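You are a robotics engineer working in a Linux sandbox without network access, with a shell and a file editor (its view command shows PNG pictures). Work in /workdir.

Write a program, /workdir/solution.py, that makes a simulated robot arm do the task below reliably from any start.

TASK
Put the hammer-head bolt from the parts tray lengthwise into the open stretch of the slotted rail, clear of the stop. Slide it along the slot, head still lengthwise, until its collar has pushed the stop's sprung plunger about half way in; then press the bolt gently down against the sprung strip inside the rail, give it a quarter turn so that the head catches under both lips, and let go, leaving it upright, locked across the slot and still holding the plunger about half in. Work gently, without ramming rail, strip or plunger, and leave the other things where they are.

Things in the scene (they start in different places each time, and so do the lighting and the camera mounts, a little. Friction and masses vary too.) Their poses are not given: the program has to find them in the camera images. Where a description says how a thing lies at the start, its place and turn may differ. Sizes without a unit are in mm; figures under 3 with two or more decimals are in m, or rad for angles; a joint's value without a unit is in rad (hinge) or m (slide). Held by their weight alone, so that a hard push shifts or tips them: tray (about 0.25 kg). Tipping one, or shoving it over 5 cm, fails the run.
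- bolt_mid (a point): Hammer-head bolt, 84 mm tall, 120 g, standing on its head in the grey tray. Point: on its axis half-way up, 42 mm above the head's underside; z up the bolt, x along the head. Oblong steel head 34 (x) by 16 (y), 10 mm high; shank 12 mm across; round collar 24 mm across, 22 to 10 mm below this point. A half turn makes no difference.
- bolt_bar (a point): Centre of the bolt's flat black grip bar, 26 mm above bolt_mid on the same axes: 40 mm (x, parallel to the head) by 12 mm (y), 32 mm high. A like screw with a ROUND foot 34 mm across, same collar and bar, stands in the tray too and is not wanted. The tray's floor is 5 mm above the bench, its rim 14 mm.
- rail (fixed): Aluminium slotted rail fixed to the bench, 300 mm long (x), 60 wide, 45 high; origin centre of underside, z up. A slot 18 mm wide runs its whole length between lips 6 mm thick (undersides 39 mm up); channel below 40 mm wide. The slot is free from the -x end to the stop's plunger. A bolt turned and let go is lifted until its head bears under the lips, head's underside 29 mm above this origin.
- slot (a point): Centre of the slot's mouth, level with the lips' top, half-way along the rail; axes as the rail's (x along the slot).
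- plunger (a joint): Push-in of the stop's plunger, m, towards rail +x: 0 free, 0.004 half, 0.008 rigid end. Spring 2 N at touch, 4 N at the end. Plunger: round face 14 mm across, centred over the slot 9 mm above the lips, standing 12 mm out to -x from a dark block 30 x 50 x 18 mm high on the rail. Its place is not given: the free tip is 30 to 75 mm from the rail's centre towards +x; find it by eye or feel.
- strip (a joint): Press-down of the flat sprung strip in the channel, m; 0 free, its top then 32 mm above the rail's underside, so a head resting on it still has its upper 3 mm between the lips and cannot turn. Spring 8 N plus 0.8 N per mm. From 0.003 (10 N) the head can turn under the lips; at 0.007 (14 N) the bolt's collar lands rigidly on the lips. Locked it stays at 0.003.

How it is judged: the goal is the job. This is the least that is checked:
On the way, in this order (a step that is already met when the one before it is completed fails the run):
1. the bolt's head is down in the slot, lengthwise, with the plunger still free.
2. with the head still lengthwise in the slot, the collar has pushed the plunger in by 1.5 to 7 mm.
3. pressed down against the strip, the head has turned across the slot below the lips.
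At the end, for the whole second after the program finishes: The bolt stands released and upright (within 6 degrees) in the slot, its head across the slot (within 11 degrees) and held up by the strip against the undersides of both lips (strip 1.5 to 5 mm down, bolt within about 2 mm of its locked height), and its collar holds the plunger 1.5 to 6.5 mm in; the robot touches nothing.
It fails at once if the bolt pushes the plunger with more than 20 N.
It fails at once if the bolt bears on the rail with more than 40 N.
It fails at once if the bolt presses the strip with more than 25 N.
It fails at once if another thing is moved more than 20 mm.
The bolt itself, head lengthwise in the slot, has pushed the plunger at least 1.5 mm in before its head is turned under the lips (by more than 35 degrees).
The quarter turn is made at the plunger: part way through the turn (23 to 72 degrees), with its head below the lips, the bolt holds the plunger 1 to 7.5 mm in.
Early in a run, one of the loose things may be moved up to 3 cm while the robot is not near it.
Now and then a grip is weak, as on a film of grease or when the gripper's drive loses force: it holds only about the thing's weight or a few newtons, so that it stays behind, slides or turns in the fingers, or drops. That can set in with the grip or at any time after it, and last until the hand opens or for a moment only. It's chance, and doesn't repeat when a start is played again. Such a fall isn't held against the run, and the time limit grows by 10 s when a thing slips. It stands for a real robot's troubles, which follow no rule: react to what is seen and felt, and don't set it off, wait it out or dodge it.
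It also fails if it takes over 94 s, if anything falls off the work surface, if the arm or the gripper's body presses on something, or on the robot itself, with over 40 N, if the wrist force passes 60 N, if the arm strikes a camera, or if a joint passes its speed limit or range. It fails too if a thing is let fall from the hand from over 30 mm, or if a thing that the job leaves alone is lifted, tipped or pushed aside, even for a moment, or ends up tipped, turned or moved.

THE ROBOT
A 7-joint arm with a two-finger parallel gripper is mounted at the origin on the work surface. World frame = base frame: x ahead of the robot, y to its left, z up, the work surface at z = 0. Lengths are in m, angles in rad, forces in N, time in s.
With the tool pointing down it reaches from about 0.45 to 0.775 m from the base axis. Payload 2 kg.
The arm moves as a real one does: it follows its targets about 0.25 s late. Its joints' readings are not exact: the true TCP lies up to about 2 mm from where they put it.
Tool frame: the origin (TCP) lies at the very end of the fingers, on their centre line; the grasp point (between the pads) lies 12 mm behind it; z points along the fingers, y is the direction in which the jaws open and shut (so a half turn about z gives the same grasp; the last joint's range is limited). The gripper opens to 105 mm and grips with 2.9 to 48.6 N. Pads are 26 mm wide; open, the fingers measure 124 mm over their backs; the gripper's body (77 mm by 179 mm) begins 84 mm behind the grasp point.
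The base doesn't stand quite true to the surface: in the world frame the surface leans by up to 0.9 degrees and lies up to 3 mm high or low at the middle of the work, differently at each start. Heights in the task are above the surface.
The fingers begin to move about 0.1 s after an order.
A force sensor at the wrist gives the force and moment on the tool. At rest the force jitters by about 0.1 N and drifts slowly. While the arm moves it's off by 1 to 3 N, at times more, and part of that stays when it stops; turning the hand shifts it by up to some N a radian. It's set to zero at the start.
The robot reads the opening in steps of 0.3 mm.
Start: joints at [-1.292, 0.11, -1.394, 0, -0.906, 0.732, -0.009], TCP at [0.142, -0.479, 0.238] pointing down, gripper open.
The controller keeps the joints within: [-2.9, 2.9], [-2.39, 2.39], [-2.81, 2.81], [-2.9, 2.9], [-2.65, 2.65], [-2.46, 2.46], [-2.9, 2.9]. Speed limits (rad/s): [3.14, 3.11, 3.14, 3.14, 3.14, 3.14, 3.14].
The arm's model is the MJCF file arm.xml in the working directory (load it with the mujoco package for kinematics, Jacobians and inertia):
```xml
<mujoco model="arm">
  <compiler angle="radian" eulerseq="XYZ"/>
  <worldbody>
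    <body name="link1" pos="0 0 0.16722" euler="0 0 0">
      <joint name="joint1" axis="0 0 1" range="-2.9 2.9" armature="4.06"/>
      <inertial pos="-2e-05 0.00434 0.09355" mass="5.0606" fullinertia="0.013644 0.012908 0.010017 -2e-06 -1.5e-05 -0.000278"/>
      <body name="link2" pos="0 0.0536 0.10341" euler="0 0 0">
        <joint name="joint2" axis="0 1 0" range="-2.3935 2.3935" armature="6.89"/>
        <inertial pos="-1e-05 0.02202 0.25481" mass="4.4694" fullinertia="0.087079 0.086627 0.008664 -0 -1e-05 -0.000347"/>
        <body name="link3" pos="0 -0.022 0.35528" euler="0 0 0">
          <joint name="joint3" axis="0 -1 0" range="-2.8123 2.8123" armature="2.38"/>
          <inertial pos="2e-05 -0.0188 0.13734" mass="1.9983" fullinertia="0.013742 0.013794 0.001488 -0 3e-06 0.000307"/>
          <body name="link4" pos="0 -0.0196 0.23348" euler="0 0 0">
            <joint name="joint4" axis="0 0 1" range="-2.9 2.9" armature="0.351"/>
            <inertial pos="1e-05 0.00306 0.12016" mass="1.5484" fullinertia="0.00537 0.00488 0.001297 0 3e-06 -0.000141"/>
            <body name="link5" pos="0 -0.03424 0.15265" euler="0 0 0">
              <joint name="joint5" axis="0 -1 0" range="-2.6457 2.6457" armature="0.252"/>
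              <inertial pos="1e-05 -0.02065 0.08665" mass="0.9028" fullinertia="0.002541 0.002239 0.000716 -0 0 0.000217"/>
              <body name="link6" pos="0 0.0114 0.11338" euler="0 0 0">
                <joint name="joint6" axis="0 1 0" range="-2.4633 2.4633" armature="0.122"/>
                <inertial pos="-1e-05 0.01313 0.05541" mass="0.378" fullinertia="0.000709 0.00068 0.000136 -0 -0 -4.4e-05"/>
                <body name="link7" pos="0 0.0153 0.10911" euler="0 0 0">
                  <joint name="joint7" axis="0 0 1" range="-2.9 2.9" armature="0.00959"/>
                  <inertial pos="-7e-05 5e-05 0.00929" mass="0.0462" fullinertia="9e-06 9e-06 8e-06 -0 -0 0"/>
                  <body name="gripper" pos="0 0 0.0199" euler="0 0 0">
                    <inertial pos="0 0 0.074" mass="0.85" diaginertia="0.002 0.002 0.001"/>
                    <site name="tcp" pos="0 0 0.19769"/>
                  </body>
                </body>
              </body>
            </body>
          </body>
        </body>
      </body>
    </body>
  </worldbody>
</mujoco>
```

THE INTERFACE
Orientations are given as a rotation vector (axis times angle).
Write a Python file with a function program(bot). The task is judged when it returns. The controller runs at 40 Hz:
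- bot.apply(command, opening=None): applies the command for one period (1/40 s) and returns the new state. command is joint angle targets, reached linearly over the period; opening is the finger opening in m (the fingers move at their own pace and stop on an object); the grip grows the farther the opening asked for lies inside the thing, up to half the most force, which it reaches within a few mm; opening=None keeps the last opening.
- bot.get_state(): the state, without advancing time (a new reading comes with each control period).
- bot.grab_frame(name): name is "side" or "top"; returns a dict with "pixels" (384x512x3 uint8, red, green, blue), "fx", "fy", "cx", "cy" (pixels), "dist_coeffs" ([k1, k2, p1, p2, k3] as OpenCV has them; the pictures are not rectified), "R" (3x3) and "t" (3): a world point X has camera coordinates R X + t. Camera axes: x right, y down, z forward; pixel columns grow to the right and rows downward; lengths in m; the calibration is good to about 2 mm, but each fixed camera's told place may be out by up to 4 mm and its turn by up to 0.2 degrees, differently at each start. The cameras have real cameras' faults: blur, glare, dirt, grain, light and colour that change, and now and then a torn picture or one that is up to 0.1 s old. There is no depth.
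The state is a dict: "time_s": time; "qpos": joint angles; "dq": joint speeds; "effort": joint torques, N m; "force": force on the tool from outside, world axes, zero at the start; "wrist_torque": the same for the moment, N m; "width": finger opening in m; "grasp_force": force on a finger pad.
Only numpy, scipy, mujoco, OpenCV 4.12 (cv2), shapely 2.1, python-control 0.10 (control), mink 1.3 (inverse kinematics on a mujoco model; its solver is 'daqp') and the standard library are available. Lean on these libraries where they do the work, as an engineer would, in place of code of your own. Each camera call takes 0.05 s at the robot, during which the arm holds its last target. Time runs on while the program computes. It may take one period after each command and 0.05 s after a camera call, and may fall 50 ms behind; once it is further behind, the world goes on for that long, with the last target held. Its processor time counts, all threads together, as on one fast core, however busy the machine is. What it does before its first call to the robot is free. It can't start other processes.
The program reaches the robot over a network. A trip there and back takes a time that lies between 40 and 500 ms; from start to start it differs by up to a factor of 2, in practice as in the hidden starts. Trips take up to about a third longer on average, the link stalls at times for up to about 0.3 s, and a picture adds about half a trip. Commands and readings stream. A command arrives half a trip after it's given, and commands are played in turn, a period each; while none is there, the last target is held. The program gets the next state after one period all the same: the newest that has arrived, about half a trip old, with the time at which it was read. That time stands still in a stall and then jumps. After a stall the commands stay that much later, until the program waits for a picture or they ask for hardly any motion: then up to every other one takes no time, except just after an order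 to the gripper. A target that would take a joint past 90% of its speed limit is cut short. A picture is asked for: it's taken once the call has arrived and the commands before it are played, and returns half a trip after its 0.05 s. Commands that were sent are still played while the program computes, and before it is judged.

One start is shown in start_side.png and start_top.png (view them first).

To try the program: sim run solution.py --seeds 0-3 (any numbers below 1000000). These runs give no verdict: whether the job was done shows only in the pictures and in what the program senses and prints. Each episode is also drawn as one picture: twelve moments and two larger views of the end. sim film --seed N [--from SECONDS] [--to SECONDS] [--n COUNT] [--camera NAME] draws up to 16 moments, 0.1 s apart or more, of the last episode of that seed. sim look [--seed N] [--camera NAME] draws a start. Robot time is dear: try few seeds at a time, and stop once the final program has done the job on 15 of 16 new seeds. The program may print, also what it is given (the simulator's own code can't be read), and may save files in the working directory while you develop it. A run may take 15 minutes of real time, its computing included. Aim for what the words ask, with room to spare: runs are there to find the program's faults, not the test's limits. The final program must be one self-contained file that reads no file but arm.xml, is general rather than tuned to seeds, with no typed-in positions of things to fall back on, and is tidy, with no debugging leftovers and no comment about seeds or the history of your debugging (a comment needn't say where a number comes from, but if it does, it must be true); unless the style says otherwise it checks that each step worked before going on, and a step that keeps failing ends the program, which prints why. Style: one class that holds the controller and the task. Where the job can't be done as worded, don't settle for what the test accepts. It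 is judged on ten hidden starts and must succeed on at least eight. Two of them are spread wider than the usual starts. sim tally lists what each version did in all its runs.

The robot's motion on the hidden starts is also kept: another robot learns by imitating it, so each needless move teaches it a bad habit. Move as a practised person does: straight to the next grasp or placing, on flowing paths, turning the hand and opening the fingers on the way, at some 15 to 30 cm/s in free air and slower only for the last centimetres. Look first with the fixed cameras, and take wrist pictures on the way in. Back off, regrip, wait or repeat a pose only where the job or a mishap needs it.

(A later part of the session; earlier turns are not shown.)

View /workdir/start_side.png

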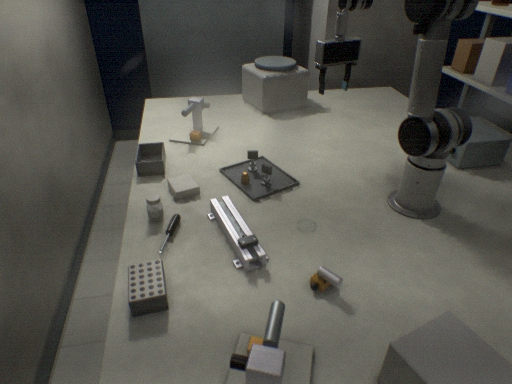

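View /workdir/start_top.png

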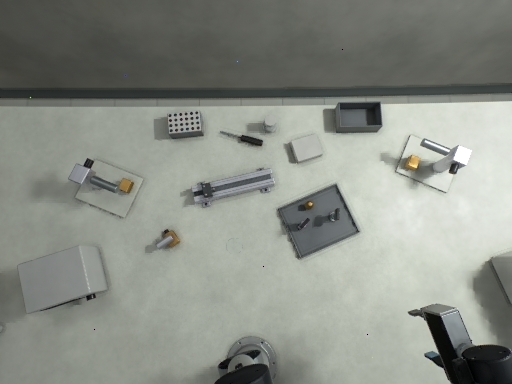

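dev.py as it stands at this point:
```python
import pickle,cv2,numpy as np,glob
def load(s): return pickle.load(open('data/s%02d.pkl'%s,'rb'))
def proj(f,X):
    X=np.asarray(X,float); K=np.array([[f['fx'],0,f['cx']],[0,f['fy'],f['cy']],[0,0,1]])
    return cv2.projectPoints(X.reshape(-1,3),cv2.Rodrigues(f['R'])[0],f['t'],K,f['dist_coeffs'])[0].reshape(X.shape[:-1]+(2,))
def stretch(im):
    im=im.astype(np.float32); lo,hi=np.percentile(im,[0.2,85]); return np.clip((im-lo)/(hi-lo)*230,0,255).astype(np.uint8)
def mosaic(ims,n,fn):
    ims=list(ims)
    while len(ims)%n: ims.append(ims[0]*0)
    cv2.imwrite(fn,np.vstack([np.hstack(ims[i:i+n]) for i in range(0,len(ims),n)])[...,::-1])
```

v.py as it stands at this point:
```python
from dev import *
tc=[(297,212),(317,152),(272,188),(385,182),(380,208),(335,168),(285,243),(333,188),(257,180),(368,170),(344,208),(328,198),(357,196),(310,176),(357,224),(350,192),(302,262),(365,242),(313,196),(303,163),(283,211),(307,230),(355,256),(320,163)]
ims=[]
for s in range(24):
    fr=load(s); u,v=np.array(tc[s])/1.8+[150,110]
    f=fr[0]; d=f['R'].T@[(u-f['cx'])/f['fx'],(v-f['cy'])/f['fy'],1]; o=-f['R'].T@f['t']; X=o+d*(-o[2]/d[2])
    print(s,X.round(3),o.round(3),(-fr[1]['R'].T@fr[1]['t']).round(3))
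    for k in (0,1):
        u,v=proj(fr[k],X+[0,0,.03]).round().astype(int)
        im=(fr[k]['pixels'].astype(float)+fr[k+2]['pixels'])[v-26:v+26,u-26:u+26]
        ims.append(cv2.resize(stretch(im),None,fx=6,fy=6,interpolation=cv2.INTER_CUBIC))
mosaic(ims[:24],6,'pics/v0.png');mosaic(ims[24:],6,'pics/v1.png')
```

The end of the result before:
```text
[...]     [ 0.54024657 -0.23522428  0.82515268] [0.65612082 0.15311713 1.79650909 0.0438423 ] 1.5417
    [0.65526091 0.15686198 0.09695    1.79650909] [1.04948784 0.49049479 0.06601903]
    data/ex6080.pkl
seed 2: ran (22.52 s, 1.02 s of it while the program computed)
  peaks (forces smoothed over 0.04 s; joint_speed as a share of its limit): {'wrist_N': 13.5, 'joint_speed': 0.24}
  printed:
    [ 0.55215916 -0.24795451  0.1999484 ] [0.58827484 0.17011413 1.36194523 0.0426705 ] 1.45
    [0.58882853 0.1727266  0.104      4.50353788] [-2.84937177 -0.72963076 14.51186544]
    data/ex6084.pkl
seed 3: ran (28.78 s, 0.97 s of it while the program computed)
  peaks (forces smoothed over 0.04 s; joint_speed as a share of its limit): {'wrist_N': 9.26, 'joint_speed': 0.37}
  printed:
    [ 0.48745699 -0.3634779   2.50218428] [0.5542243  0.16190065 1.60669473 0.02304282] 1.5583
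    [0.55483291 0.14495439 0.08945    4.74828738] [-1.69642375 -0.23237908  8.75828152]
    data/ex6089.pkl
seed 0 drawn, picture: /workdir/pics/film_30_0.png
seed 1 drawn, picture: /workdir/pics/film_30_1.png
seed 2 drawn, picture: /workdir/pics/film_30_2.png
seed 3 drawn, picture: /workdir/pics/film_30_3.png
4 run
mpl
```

```bash
cd /workdir; cat > pl.py <<'E'
from dev import *; import matplotlib; matplotlib.use('Agg'); import matplotlib.pyplot as plt
fig,ax=plt.subplots(4,4,figsize=(22,15)); ims=[]
for s in range(4):
    log,shots,B,rl=pickle.load(open('data/e%02d.pkl'%s,'rb')); g=lambda k:np.array([l[k] for l in log]); t=g('time_s')
    ax[s,0].plot(t,g('force')); ax[s,0].plot(t,g('grasp_force')/5,'k'); ax[s,0].set_ylim(-5,8);ax[s,0].grid()
    ax[s,1].plot(t,(g('p')-g('cmd')[:,:3])*1e3); ax[s,1].set_ylim(-4,4);ax[s,1].grid()
    k=t>t[-1]-10; ax[s,2].plot(t[k],g('cmd')[k,2]*1e3,t[k],g('p')[k,2]*1e3);ax[s,2].set_ylim(80,115);ax[s,2].grid()
    ax[s,3].plot(t,g('wrist_torque'));ax[s,3].grid()
    print(g('width')[-1],g('grasp_force')[-1])
    if s<2:
      for k in (0,1):
        for tag,fr,st in shots[1:6]:
            if tag=='grasp': continue
            p=log[np.argmin(abs(t-st['time_s']))]['p']; u,v=proj(fr[k],p+[0,0,.03]).round().astype(int)
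            ims.append(cv2.resize(stretch(fr[k]['pixels'][v-70:v+60,u-60:u+60]),None,fx=3.8,fy=3.8,interpolation=cv2.INTER_CUBIC))
plt.tight_layout();plt.savefig('pics/v0.png',dpi=85); mosaic(ims,4,'pics/v1.png')
E
python pl.py
```

View /workdir/pics/v0.png

View /workdir/pics/v1.png

View /workdir/pics/film_30_3.png

```text
0.011916000000000001 24.22563761472702
0.011916000000000001 24.296410381793976
0.011916000000000001 24.218156039714813
0.011916000000000001 24.236572086811066
```

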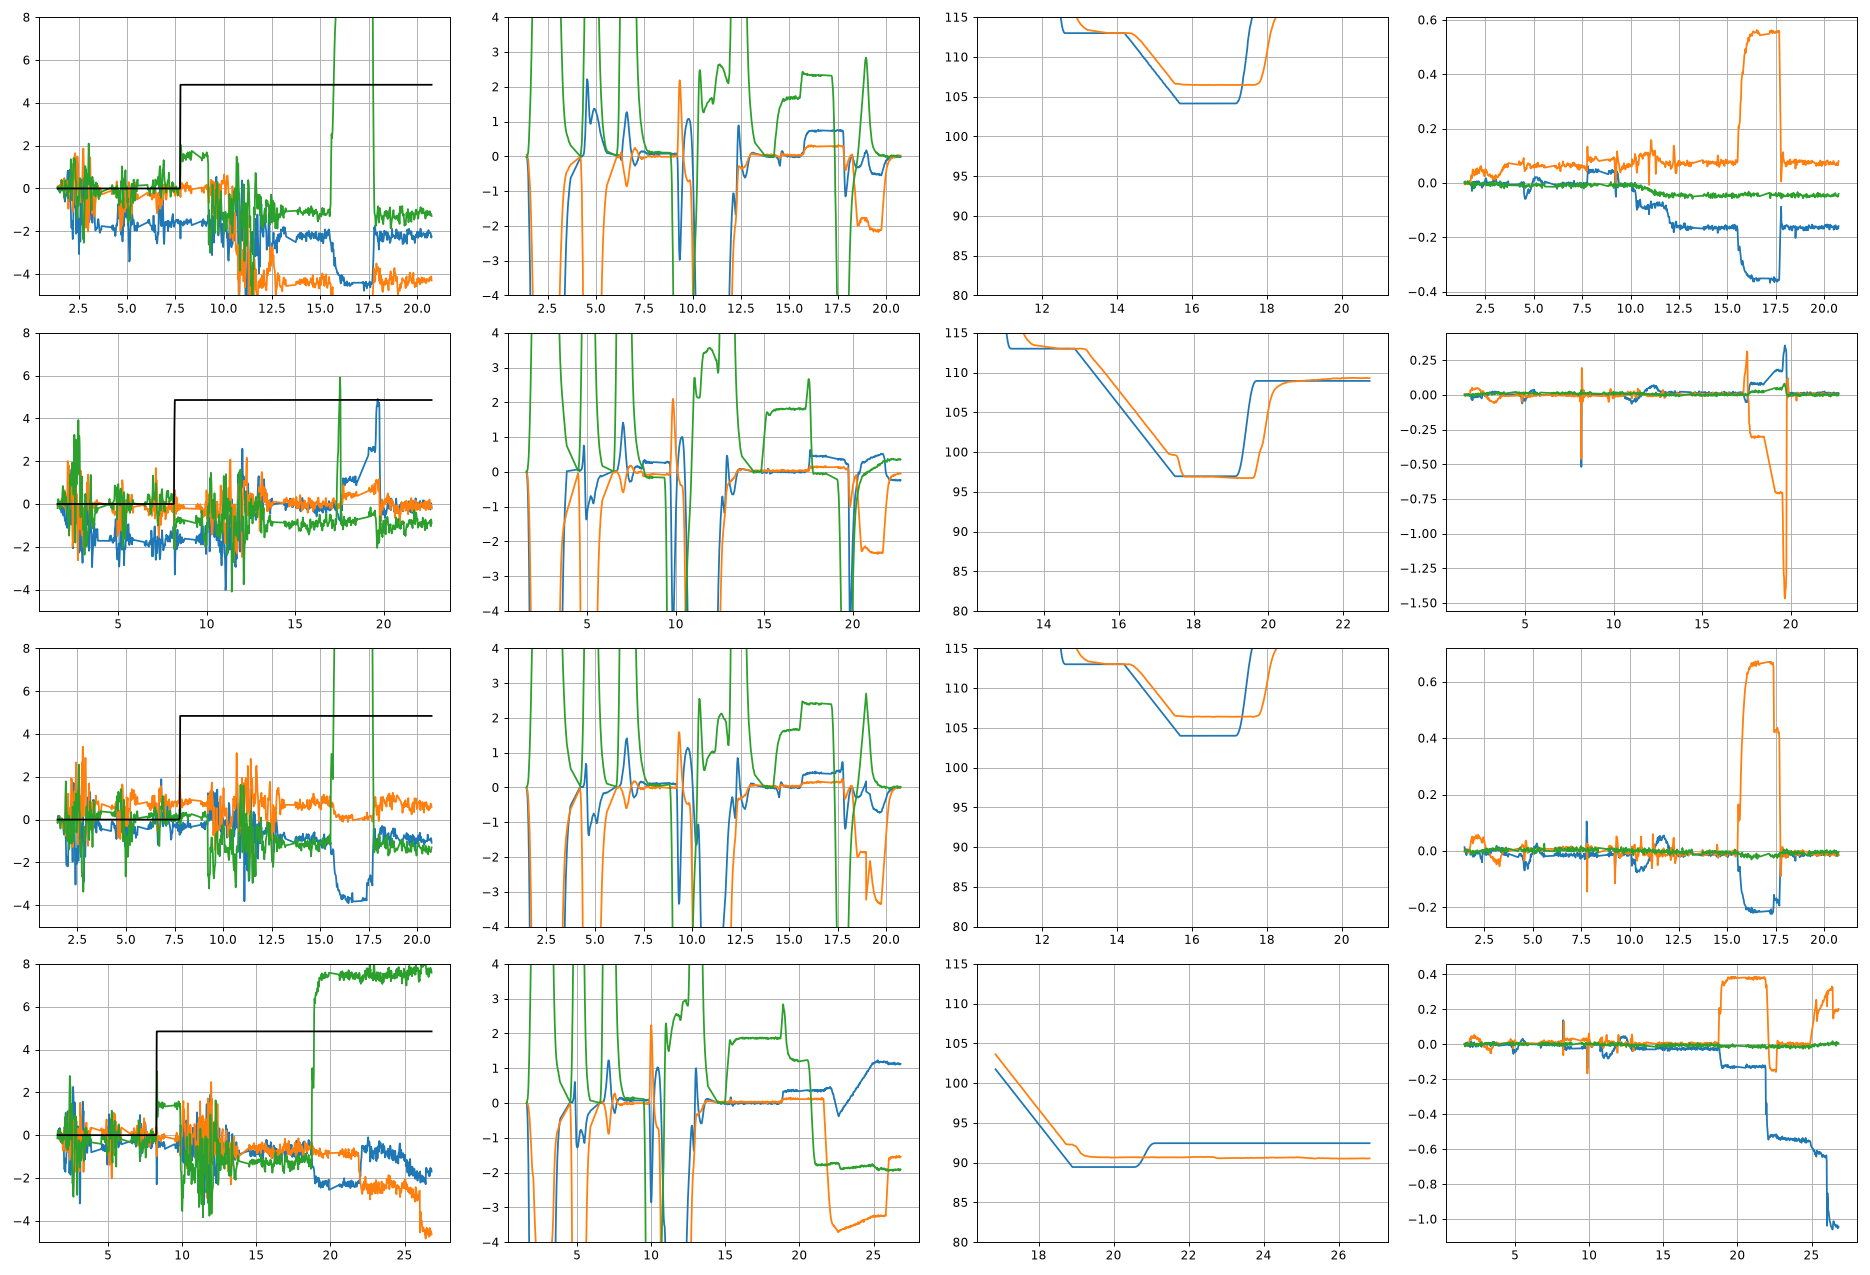

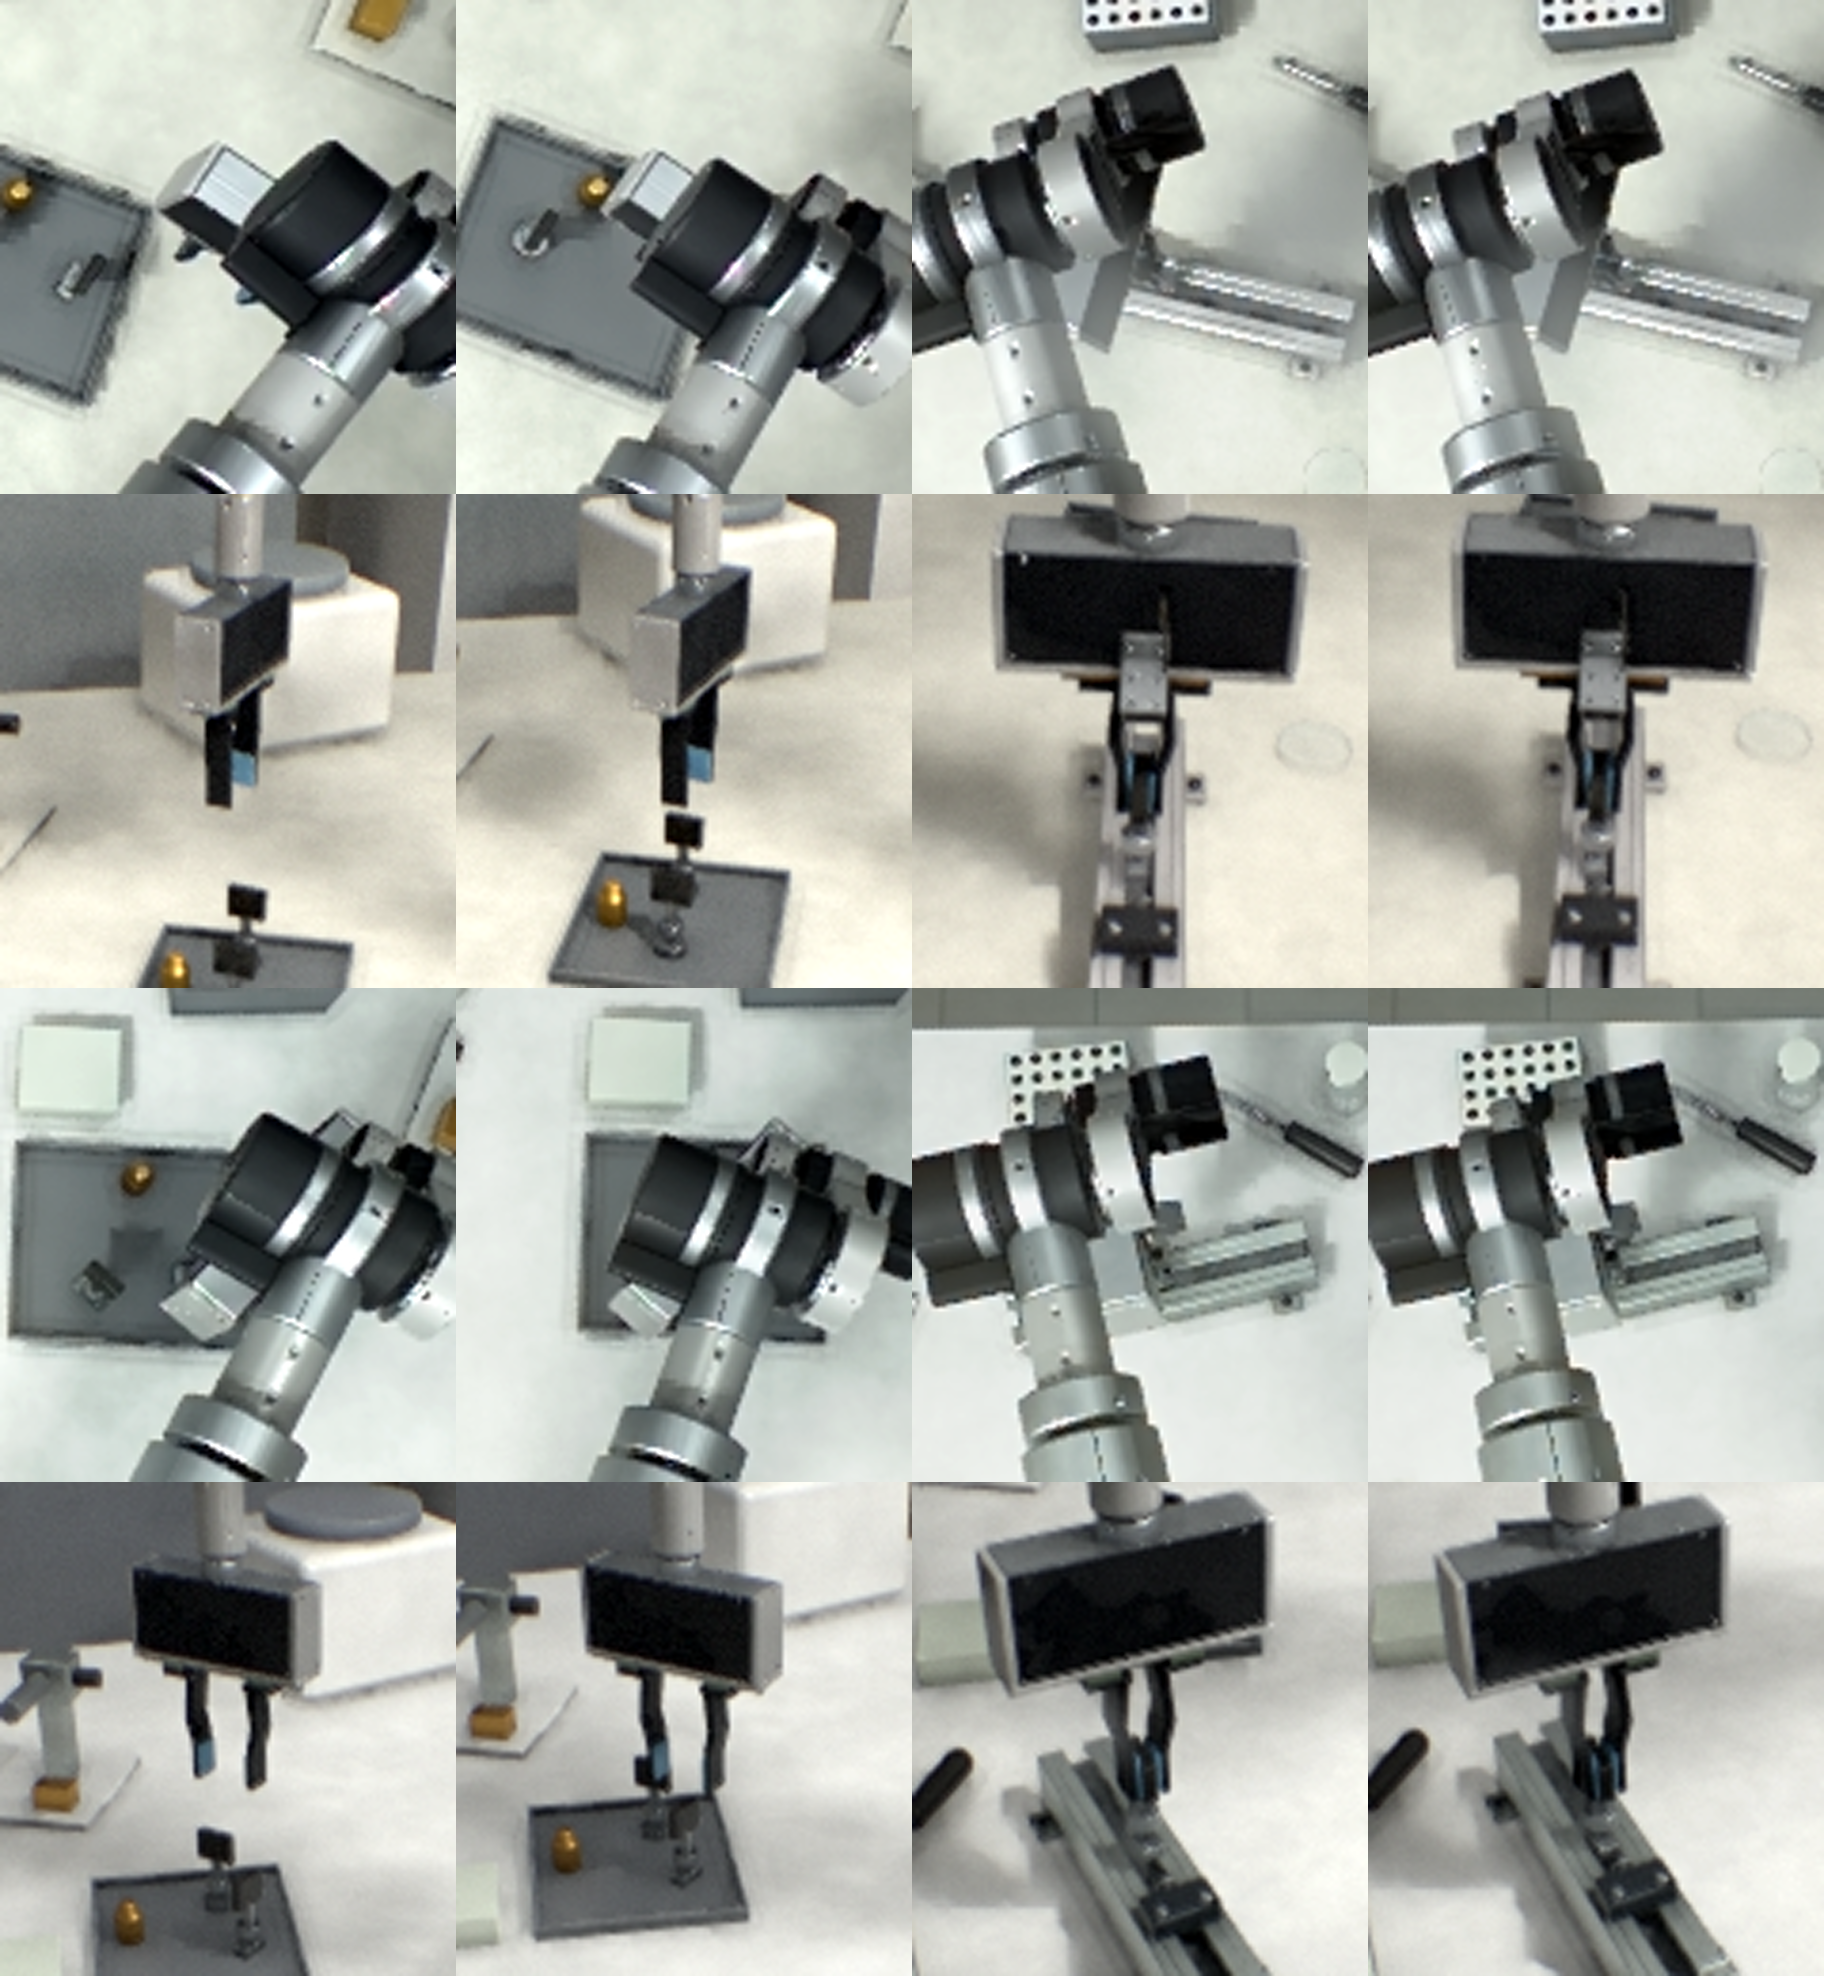

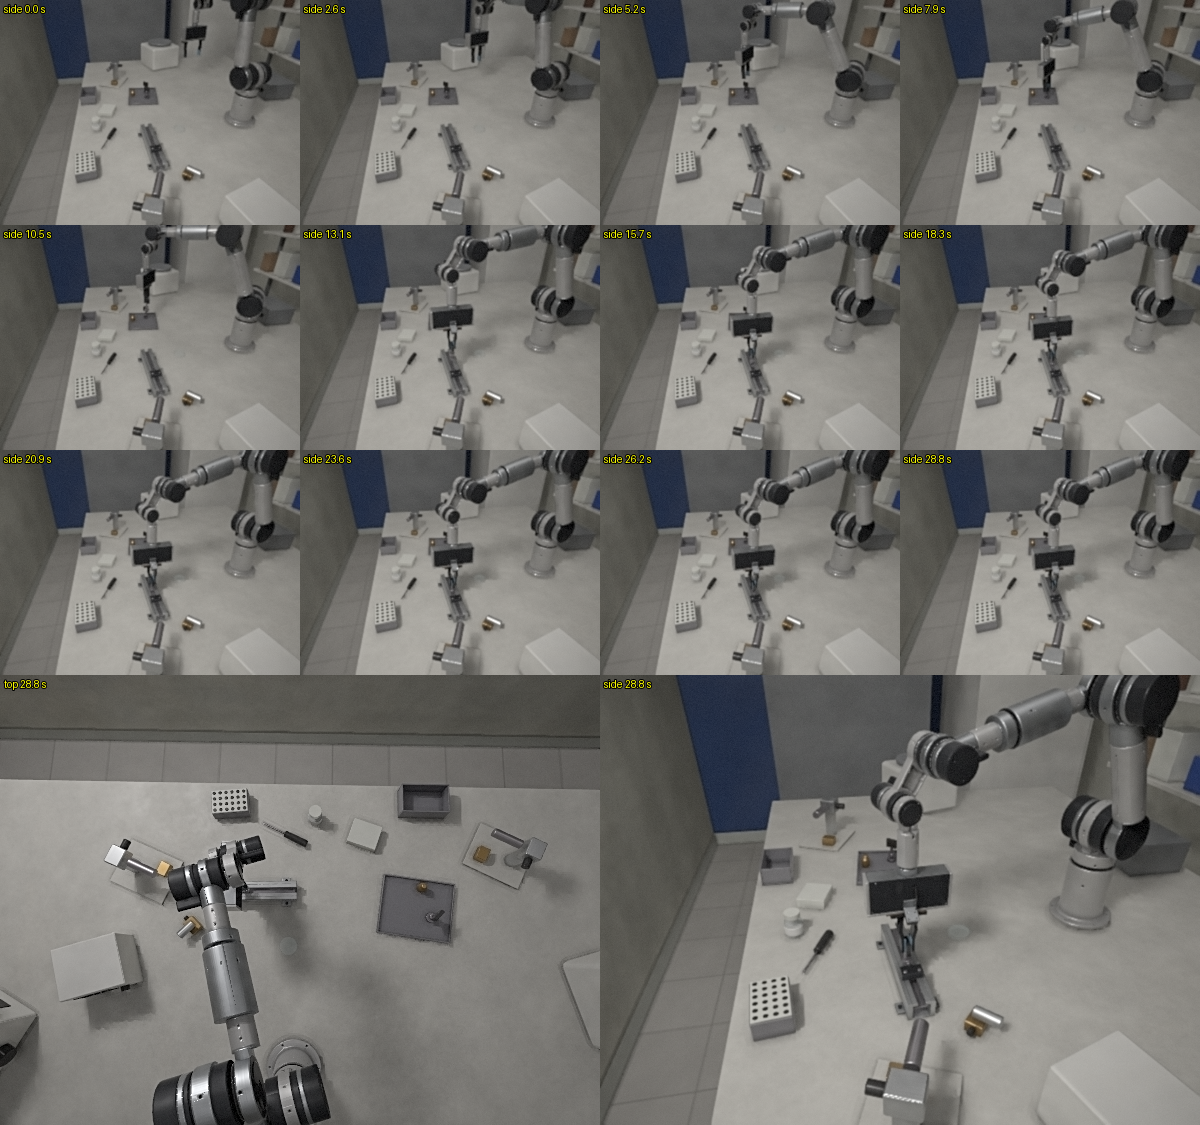

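```bash
cd /workdir; cat > pl.py <<'E'
from dev import *; import matplotlib; matplotlib.use('Agg'); import matplotlib.pyplot as plt
fig,ax=plt.subplots(4,3,figsize=(22,15)); ims=[]
for j,s in enumerate((0,1,3)):
    log,shots,B,rl=pickle.load(open('data/e%02d.pkl'%s,'rb')); t=np.array([l['time_s'] for l in log]); k=t>13.5; t=t[k]; g=lambda n:np.array([l[n] for l in log])[k]
    ax[0,j].plot(t,g('force')-g('force')[10:25].mean(0),'.-')
    ax[1,j].plot(t,np.clip((g('p')-g('cmd')[:,:3])*1e3,-5,5))
    ax[2,j].plot(t,np.clip((g('qpos')-g('qc'))*1e3,-8,8)); ax[2,j].legend('1234567')
    ax[3,j].plot(t,g('effort')-g('effort')[10:25].mean(0))
for a in ax.flat:a.grid()
plt.tight_layout();plt.savefig('pics/v0.png',dpi=85)
for s in range(4):
    log,shots,B,rl=pickle.load(open('data/e%02d.pkl'%s,'rb'))
    fr=shots[0][1]
    for k in (0,1):
        u,v=proj(fr[k],np.array([.142,-.479,.33])).round().astype(int); u=min(u,512-55); v=min(max(v,50),384-50)
        ims.append(cv2.resize(stretch(fr[k]['pixels'][v-50:v+50,u-55:u+55]),None,fx=4,fy=4,interpolation=cv2.INTER_CUBIC))
    ims.append(cv2.resize(stretch(fr[0]['pixels'][-100:,195:305]),None,fx=4,fy=4,interpolation=cv2.INTER_CUBIC))
    ims.append(cv2.resize(stretch(fr[1]['pixels'][130:230,365:475]),None,fx=4,fy=4,interpolation=cv2.INTER_CUBIC))
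mosaic(ims,4,'pics/v1.png')
E
python pl.py
```

View /workdir/pics/v0.png

View /workdir/pics/v1.png

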